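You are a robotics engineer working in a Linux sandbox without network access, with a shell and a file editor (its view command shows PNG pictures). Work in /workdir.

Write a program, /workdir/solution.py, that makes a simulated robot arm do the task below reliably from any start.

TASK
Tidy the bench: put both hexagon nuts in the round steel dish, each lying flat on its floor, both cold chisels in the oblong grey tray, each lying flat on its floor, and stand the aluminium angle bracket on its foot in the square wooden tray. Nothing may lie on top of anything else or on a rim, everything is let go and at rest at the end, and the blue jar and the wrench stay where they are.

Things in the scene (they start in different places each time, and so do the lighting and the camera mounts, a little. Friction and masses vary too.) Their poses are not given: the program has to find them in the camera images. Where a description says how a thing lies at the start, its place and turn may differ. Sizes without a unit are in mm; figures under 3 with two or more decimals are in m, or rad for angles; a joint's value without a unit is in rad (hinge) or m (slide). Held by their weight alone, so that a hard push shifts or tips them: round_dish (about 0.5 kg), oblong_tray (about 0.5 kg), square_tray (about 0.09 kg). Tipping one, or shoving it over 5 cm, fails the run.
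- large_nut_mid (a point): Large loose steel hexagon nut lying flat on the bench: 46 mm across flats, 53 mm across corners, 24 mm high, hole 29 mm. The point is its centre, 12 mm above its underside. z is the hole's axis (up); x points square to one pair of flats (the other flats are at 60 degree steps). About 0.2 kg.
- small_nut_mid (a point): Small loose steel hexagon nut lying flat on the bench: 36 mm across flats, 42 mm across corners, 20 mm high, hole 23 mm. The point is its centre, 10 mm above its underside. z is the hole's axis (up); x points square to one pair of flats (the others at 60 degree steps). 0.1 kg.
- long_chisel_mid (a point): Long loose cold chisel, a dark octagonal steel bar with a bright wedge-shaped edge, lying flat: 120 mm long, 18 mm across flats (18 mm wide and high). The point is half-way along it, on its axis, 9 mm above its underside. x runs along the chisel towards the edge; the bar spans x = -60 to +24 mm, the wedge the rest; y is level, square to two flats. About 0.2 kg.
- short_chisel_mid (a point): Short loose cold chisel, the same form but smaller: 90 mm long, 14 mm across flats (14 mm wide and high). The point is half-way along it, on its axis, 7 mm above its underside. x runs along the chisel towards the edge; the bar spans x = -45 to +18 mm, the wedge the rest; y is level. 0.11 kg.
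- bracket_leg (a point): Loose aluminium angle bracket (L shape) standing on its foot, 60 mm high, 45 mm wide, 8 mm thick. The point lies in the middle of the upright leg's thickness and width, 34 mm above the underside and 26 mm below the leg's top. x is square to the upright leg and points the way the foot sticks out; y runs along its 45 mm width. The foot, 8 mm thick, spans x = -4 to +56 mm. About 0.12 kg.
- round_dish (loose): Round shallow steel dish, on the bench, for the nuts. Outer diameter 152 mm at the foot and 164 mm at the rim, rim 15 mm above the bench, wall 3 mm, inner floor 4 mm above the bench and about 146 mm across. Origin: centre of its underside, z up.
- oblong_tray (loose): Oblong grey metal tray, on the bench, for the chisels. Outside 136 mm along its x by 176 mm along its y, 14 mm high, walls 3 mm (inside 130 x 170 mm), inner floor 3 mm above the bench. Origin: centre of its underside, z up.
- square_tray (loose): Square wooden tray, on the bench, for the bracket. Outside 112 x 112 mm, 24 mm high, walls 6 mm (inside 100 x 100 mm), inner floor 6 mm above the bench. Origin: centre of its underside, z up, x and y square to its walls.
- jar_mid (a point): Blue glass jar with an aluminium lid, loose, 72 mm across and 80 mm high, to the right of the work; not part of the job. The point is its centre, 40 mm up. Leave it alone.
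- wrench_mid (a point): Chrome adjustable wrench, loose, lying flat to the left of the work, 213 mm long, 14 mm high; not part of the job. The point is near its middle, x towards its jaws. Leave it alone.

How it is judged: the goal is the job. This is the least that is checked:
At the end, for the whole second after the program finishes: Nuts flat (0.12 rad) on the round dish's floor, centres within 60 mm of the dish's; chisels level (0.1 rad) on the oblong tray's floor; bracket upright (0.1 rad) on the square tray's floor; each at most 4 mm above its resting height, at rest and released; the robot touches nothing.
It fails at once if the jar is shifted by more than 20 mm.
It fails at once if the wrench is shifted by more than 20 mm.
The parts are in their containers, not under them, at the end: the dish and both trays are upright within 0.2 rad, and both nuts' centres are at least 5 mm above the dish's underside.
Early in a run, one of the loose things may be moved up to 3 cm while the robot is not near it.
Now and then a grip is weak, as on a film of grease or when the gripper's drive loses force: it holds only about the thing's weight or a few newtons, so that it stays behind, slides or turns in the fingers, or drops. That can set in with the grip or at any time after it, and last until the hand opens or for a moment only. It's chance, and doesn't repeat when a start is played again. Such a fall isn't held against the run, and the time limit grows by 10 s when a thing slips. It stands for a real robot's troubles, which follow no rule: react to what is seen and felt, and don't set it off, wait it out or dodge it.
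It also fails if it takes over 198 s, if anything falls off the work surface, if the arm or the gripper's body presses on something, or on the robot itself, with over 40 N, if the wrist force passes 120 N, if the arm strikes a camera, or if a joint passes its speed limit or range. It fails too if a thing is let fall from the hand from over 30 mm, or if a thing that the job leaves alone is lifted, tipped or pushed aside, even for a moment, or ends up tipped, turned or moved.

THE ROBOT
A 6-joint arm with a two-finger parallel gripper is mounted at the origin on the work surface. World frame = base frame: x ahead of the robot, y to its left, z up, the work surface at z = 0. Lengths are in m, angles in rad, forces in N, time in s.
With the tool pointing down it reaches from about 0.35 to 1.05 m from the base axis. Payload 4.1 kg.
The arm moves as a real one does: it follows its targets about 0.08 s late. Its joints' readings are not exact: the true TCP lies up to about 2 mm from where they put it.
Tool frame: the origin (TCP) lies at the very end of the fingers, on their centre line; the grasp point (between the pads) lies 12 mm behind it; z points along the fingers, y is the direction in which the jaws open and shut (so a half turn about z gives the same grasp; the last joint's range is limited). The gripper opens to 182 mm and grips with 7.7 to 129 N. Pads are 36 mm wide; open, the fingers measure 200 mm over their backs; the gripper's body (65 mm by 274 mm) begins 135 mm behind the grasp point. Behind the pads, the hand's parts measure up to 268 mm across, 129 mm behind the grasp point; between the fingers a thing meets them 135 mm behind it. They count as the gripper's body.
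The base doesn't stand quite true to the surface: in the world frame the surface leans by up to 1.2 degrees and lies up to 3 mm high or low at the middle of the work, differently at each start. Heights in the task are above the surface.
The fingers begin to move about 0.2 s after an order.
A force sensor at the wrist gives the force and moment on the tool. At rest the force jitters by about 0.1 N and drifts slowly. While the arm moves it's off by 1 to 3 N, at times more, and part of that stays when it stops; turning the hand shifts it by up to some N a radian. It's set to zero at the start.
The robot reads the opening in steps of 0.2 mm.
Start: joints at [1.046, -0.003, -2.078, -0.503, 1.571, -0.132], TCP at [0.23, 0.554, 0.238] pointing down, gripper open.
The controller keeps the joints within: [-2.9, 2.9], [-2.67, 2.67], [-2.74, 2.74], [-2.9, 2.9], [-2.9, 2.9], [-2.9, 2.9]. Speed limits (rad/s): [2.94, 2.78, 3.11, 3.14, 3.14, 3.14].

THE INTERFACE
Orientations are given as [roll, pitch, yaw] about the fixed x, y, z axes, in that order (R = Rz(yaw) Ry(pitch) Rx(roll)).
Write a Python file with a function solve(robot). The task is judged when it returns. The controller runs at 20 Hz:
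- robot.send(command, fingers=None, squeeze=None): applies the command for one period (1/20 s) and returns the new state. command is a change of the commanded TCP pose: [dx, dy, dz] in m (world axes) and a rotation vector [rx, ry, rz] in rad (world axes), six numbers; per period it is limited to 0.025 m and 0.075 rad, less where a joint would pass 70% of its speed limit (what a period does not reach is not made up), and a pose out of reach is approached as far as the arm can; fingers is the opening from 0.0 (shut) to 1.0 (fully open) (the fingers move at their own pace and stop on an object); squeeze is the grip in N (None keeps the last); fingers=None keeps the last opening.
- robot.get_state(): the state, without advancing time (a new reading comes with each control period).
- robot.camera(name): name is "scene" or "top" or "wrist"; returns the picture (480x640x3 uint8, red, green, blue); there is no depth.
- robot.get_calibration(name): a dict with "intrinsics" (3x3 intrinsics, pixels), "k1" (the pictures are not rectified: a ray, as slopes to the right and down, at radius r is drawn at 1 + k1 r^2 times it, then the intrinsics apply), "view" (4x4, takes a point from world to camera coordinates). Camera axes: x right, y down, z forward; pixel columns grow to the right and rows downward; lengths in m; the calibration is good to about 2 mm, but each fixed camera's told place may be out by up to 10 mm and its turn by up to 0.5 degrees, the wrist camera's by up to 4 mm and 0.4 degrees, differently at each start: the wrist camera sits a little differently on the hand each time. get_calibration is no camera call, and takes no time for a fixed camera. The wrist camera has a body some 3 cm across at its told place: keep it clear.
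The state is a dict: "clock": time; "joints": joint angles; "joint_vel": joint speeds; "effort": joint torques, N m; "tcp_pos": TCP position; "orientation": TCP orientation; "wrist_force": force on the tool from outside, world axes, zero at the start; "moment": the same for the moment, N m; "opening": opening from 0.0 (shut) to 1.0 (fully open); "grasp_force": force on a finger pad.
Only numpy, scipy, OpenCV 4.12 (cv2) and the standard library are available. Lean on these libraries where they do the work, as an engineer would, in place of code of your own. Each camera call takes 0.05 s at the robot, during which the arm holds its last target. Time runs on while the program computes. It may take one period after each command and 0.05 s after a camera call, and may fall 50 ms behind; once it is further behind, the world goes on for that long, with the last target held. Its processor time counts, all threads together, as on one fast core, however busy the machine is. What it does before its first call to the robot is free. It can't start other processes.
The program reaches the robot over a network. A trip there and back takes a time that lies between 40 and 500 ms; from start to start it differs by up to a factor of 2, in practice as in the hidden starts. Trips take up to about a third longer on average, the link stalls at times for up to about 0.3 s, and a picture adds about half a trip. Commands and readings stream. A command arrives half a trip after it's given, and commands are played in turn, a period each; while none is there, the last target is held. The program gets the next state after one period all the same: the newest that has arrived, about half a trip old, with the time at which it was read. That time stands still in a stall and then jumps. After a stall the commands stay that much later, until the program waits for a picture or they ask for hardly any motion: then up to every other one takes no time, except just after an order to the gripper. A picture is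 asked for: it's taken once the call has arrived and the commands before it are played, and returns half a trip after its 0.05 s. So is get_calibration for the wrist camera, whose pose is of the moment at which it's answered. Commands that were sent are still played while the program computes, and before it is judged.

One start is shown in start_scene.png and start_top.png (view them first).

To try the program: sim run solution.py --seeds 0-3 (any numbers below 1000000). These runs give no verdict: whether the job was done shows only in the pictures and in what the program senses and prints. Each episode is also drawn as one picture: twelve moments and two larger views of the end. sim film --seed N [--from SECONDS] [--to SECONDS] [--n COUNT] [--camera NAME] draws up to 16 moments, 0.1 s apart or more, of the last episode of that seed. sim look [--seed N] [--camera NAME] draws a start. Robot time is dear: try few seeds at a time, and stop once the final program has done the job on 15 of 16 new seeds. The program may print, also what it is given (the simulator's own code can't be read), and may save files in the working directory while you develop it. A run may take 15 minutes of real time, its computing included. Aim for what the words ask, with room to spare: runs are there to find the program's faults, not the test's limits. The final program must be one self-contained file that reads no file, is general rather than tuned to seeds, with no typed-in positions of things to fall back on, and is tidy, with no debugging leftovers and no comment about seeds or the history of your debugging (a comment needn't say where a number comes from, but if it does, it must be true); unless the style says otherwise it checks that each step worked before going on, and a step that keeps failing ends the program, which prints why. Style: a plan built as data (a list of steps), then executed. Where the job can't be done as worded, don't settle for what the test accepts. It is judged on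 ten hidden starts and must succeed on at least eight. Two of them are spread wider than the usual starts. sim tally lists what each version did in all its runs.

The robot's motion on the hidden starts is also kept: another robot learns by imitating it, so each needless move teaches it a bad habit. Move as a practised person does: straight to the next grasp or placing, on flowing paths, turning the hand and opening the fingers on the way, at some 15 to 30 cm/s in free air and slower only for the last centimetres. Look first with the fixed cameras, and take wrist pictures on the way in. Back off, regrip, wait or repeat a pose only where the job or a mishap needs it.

View /workdir/start_scene.png

View /workdir/start_top.png

```bash
cd /workdir; ls -la; sim --help; sim run --help; sim look --help; sim film --help; nproc; python3 -V
```

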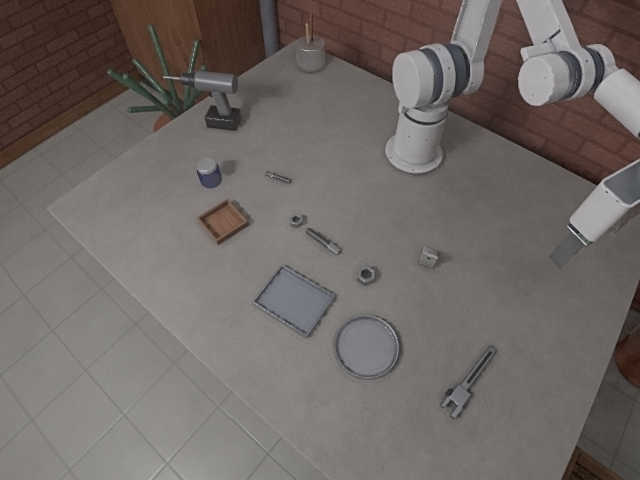

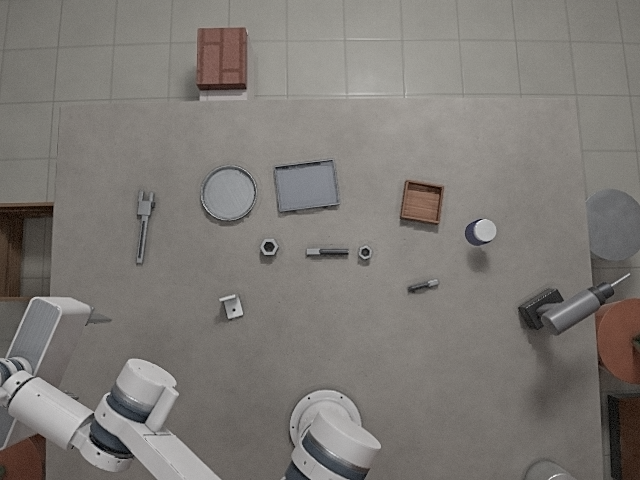

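```text
total 780
drwxr-xr-x  3 agent agent   4096 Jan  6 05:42 .
drwxr-xr-x 23 root  root    4096 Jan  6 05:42 ..
drwxr-xr-x  2 agent agent   4096 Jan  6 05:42 pics
-rw-r--r--  1 agent agent 378568 Jan  1  1970 start_scene.png
-rw-r--r--  1 agent agent 405091 Jan  1  1970 start_top.png
usage: sim [-h] {run,look,film,tally} ...

positional arguments:
  {run,look,film,tally}

options:
  -h, --help            show this help message and exit
usage: sim run [-h] [--seeds SEEDS] [--film] program

positional arguments:
  program

options:
  -h, --help     show this help message and exit
  --seeds SEEDS
  --film
usage: sim look [-h] [--seed SEED] [--camera CAMERA]

options:
  -h, --help       show this help message and exit
  --seed SEED
  --camera CAMERA
usage: sim film [-h] [--seed SEED] [--from START] [--to STOP] [--n N]
                [--camera CAMERA]

options:
  -h, --help       show this help message and exit
  --seed SEED
  --from START
  --to STOP
  --n N
  --camera CAMERA
4
Python 3.13.15
```

```bash
cd /workdir; for s in 0 1 2 3 4 5 6 7; do sim look --seed $s --camera top; done; sim look --seed 0 --camera wrist; sim look --seed 1; ls -la pics . ; sim tally
```

```text
picture: /workdir/pics/look_1.png
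picture: /workdir/pics/look_2.png
picture: /workdir/pics/look_3.png
picture: /workdir/pics/look_4.png
picture: /workdir/pics/look_5.png
picture: /workdir/pics/look_6.png
picture: /workdir/pics/look_7.png
picture: /workdir/pics/look_8.png
picture: /workdir/pics/look_9.png
picture: /workdir/pics/look_10.png
.:
total 780
drwxr-xr-x  3 agent agent   4096 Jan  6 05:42 .
drwxr-xr-x 23 root  root    4096 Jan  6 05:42 ..
drwxr-xr-x  2 agent agent   4096 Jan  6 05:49 pics
-rw-r--r--  1 agent agent 378568 Jan  1  1970 start_scene.png
-rw-r--r--  1 agent agent 405091 Jan  1  1970 start_top.png

pics:
total 3948
drwxr-xr-x 2 agent agent   4096 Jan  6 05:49 .
drwxr-xr-x 3 agent agent   4096 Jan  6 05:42 ..
-rw-r--r-- 1 agent agent 414064 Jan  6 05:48 look_1.png
-rw-r--r-- 1 agent agent 393645 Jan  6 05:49 look_10.png
-rw-r--r-- 1 agent agent 412713 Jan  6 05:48 look_2.png
-rw-r--r-- 1 agent agent 407286 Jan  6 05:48 look_3.png
-rw-r--r-- 1 agent agent 410510 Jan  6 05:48 look_4.png
-rw-r--r-- 1 agent agent 405797 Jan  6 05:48 look_5.png
-rw-r--r-- 1 agent agent 407773 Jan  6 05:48 look_6.png
-rw-r--r-- 1 agent agent 421450 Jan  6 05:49 look_7.png
-rw-r--r-- 1 agent agent 400911 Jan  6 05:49 look_8.png
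-rw-r--r-- 1 agent agent 337852 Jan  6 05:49 look_9.png
no runs yet
```

```bash
cd /workdir; python3 -c "
import cv2,numpy as np
I=[cv2.imread(f'pics/look_{i}.png') for i in range(1,10)]
print([i.shape for i in I])
cv2.imwrite('m.png',np.vstack([np.hstack(I[i:i+3]) for i in (0,3,6)]))"
```

View /workdir/m.png

```text
[(480, 640, 3), (480, 640, 3), (480, 640, 3), (480, 640, 3), (480, 640, 3), (480, 640, 3), (480, 640, 3), (480, 640, 3), (480, 640, 3)]
```

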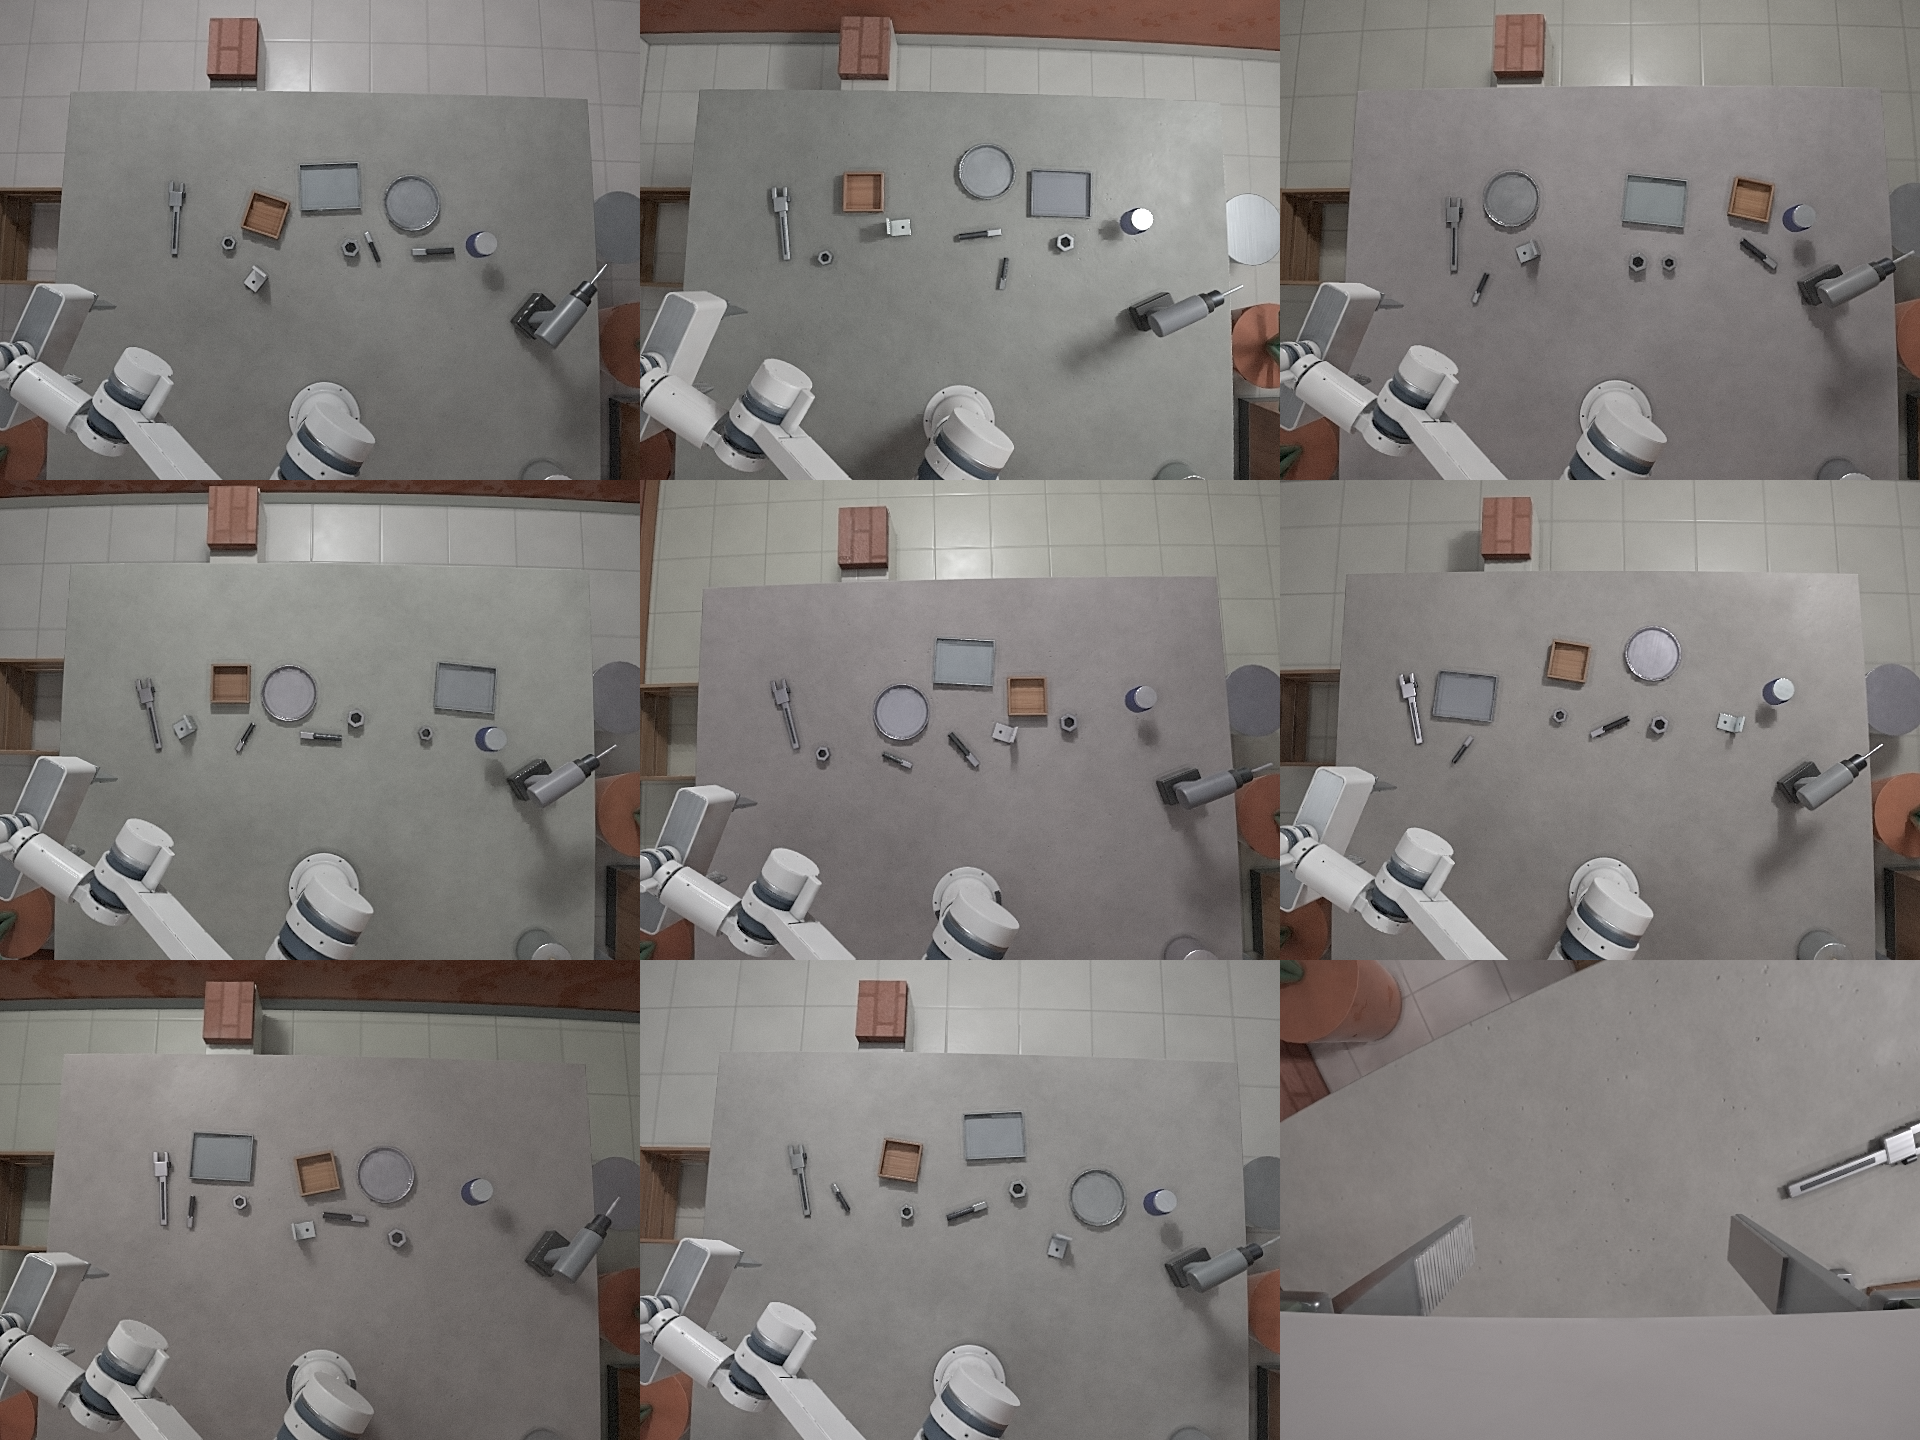

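```bash
cd /workdir; mkdir -p data; cat > probe.py <<'E'
import numpy as np, pickle, time, os
from scipy.spatial.transform import Rotation as Rot
np.set_printoptions(precision=4,suppress=True,linewidth=160)
def solve(robot):
    D=[]
    def snap(n):
        im=robot.camera(n); c=robot.get_calibration(n); s=robot.get_state()
        D.append((n,im,c,s)); return c,s
    print(robot.get_state())
    for n in ('top','scene','wrist'):
        c,s=snap(n); print(n,c,s['clock'],np.linalg.inv(c['view']))
    T=np.eye(4);T[:3,:3]=Rot.from_euler('xyz',s['orientation']).as_matrix();T[:3,3]=s['tcp_pos']
    print('hand-eye',np.linalg.inv(T)@np.linalg.inv(c['view']))
    for i in range(50):
        s=robot.send([0.01*(i<15),0,0,0,0,0],fingers=0.0,squeeze=40); print(i,round(s['clock'],3),s['tcp_pos'],s['opening'],s['grasp_force'],s['wrist_force'])
    snap('wrist');snap('scene');snap('top')
    pickle.dump(D,open('/workdir/data/probe.pkl','wb'))
E
sim run probe.py --seeds 0
```

```text
seed 0: ran (7.45 s)
  peaks (forces smoothed over 0.04 s; joint_speed as a share of its limit): {'wrist_N': 2.91, 'joint_speed': 0.1}
  printed:
    {'clock': 0.0, 'joints': array([ 1.0465, -0.003 , -2.0783, -0.5032,  1.5708, -0.1315]), 'joint_vel': array([ 0.0009, -0.0004, -0.0018, -0.0011, -0.0017, -0.0001]), 'effort': array([ -0.0715, -28.7702,  37.1121,  -6.4544,  -0.0076,   0.0087]), 'tcp_pos': array([0.2294, 0.5539, 0.2378]), 'orientation': array([-3.1414,  0.0014,  1.178 ]), 'wrist_force': array([0., 0., 0.]), 'moment': array([-0.    , -0.0004,  0.0002]), 'grasp_force': 0.0, 'opening': 0.9998517786561265}
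    top {'intrinsics': array([[455.1274,   0.    , 322.2954],
           [  0.    , 455.1274, 239.3207],
           [  0.    ,   0.    ,   1.    ]]), 'k1': -0.0651680647110606, 'view': array([[ 0.0082, -0.9999, -0.0117,  0.0082],
           [-0.9953, -0.0071, -0.0963,  0.5034],
           [ 0.0962,  0.0125, -0.9953,  1.2775],
           [ 0.    ,  0.    ,  0.    ,  1.    ]])} 0.35 [[ 0.0082 -0.9953  0.0962  0.3781]
     [-0.9999 -0.0071  0.0125 -0.0042]
     [-0.0117 -0.0963 -0.9953  1.32  ]
     [ 0.      0.      0.      1.    ]]
    scene {'intrinsics': array([[391.512 ,   0.    , 323.232 ],
           [  0.    , 391.512 , 238.2104],
           [  0.    ,   0.    ,   1.    ]]), 'k1': -0.07189923119884228, 'view': array([[-0.565 ,  0.8248,  0.019 ,  0.2668],
           [ 0.6996,  0.4913, -0.5188, -0.3175],
           [-0.4373, -0.2798, -0.8547,  1.3674],
           [ 0.    ,  0.    ,  0.    ,  1.    ]])} 0.8333 [[-0.565   0.6996 -0.4373  0.9708]
     [ 0.8248  0.4913 -0.2798  0.3185]
     [ 0.019  -0.5188 -0.8547  0.9989]
     [ 0.      0.      0.      1.    ]]
    wrist {'intrinsics': array([[362.3464,   0.    , 323.2365],
           [  0.    , 362.3464, 238.6832],
           [  0.    ,   0.    ,   1.    ]]), 'k1': -0.07364756059660403, 'view': array([[ 0.9235, -0.3835,  0.0014, -0.0024],
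           [-0.3732, -0.8979,  0.2335,  0.5529],
           [-0.0883, -0.2162, -0.9724,  0.6277],
           [ 0.    ,  0.    ,  0.    ,  1.    ]])} 1.6833 [[ 0.9235 -0.3732 -0.0883  0.264 ]
     [-0.3835 -0.8979 -0.2162  0.6312]
     [ 0.0014  0.2335 -0.9724  0.4813]
     [ 0.      0.      0.      1.    ]]
    hand-eye [[-0.0008 -0.9727 -0.2321  0.0843]
     [ 1.     -0.0012  0.0013  0.0023]
     [-0.0016 -0.2321  0.9727 -0.2437]
     [ 0.      0.      0.      1.    ]]
    0 1.75 [0.2294 0.5539 0.2378] 0.9998517786561265 0.0 [ 0.237   0.0272 -0.1109]
    1 1.8 [0.2294 0.5539 0.2378] 0.9998517786561265 0.0 [ 0.1121 -0.0168 -0.0136]
    2 1.85 [0.2294 0.5539 0.2378] 0.9998517786561265 0.0 [ 0.1691  0.1828 -0.0648]
    3 1.867 [0.2294 0.5539 0.2378] 0.9998517786561265 0.0 [ 0.1077  0.0105 -0.0027]
    4 1.917 [0.2294 0.5539 0.2378] 0.9998517786561265 0.0 [ 0.1298 -0.0374  0.0012]
    5 1.983 [0.2294 0.5539 0.2378] 0.9998517786561265 0.0 [ 0.1281 -0.0676 -0.0877]
    6 2.042 [0.2294 0.5539 0.2378] 0.9998517786561265 0.0 [-0.7385 -0.4869 -0.6945]
    7 2.083 [0.2311 0.5541 0.2381] 0.9998517786561265 0.0 [-2.8265 -0.3605 -0.4519]
    8 2.133 [0.237  0.5546 0.2389] 0.9998517786561265 0.0 [-3.1377  0.3492 -0.101 ]
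    9 2.2 [0.2497 0.5553 0.2397] 0.9979084321475626 0.0 [-0.6479  0.1342  0.1656]
    10 2.225 [0.2547 0.5555 0.2398] 0.9843050065876153 0.0 [-0.9604  0.0632  0.4687]
    11 2.267 [0.263  0.5556 0.2397] 0.9444664031620554 0.0 [-1.0279  0.6786  0.5116]
    12 2.342 [0.2787 0.5553 0.2392] 0.8511857707509882 0.0 [ 0.0355  0.7056 -0.6004]
    13 2.375 [0.286  0.5552 0.239 ] 0.8064888010540184 0.0 [-1.0933 -0.0363 -0.3054]
    14 2.417 [0.2946 0.5551 0.2388] 0.7501317523056653 0.0 [ 2.4842  0.0318 -0.1253]
    15 2.483 [0.3056 0.555  0.2386] 0.6587944664031621 0.0 [-1.0559 -0.1763 -0.9232]
    16 2.533 [0.3145 0.555  0.2388] 0.5907773386034255 0.0 [-2.416  -0.0998 -0.0319]
    17 2.583 [0.324  0.5549 0.2389] 0.5217885375494071 0.0 [-0.5625  0.2824 -0.2082]
    18 2.633 [0.334  0.5547 0.239 ] 0.4537714097496706 0.0 [-0.1461 -0.1825 -0.2807]
    19 2.658 [0.339  0.5547 0.239 ] 0.4187911725955204 0.0 [-0.3964  0.2023 -0.1719]
    20 2.7 [0.3475 0.5547 0.2389] 0.36243412384716733 0.0 [-0.3683  0.6136 -0.9168]
    21 2.792 [0.3659 0.5545 0.2387] 0.23611660079051386 0.0 [ 0.0754  0.3559 -0.6313]
    22 2.808 [0.3693 0.5545 0.2387] 0.21376811594202896 0.0 [-0.0888 -0.0465 -0.6234]
    23 2.858 [0.3782 0.5544 0.2385] 0.14477931488801055 0.0 [ 2.9164 -0.0629  0.0716]
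    24 2.933 [0.3831 0.5543 0.238 ] 0.04566864295125165 0.0 [ 2.1479  0.5109 -0.2465]
    25 2.95 [0.3831 0.5542 0.2378] 0.03206521739130435 0.0 [ 0.8426 -0.5161 -1.167 ]
    26 2.992 [0.383  0.5541 0.2378] 0.0136034255599473 0.0 [ 0.494  -0.095  -0.0905]
    27 3.083 [0.383  0.5541 0.2378] 0.00291501976284585 0.0 [ 0.4445  0.3097 -0.1773]
    28 3.15 [0.383  0.5542 0.2378] 0.00291501976284585 0.0 [ 0.3311  0.3904 -0.4141]
    29 3.167 [0.383  0.5541 0.2378] 0.00291501976284585 0.0 [ 0.1536  0.2472 -0.9725]
    30 3.208 [0.383  0.5542 0.2382] 0.00291501976284585 0.0 [ 0.1146  0.1528 -0.425 ]
    31 3.3 [0.3831 0.5543 0.2392] 0.00291501976284585 0.0 [-0.048   0.1853 -0.2173]
    32 3.342 [0.3832 0.5543 0.2397] 0.00291501976284585 0.0 [-0.1724  0.0353 -0.208 ]
    33 3.383 [0.3832 0.5543 0.24  ] 0.00291501976284585 0.0 [-0.2481  0.0443 -0.2086]
    34 3.425 [0.3832 0.5544 0.2403] 0.00291501976284585 0.0 [-0.3753  0.0461 -0.1113]
    35 3.483 [0.3832 0.5544 0.2406] 0.00291501976284585 0.0 [-0.4951  0.346  -0.0261]
    36 3.542 [0.3831 0.5543 0.2406] 0.00291501976284585 0.0 [-0.3322  0.4392 -0.0332]
    37 3.592 [0.3828 0.5539 0.24  ] 0.00291501976284585 0.0 [-0.4765  0.5157 -0.2204]
    38 3.65 [0.3824 0.5535 0.2394] 0.00291501976284585 0.0 [-0.4304  0.0607 -0.7153]
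    39 3.675 [0.3822 0.5534 0.2392] 0.00291501976284585 0.0 [ 0.1893 -0.319  -0.5   ]
    40 3.725 [0.3816 0.5535 0.2389] 0.00291501976284585 0.0 [-0.4478  0.0297 -0.5901]
    41 3.792 [0.3808 0.5539 0.2387] 0.00291501976284585 0.0 [-0.2274 -0.0299 -0.3018]
    42 3.833 [0.3804 0.5541 0.2387] 0.00291501976284585 0.0 [-0.1197 -0.0626 -0.1598]
    43 3.883 [0.3801 0.5543 0.2387] 0.00291501976284585 0.0 [-0.1179 -0.0654 -0.2304]
    44 3.942 [0.3799 0.5544 0.2386] 0.00291501976284585 0.0 [-0.3727  0.2061 -0.3468]
    45 3.958 [0.3799 0.5544 0.2386] 0.00291501976284585 0.0 [-0.296   0.1009 -0.13  ]
    46 4.008 [0.3798 0.5544 0.2386] 0.00291501976284585 0.0 [-0.2554  0.3067 -0.1514]
    47 4.1 [0.3795 0.5542 0.2383] 0.00291501976284585 0.0 [-0.2847  0.0544 -0.5543]
    48 4.15 [0.3794 0.5542 0.2383] 0.00291501976284585 0.0 [-0.2227  0.2162 -0.1713]
    49 4.183 [0.3794 0.5542 0.2383] 0.00291501976284585 0.0 [-0.1153  0.1179 -0.1421]
seed 0 drawn, picture: /workdir/pics/film_1_0.png
1 run
```

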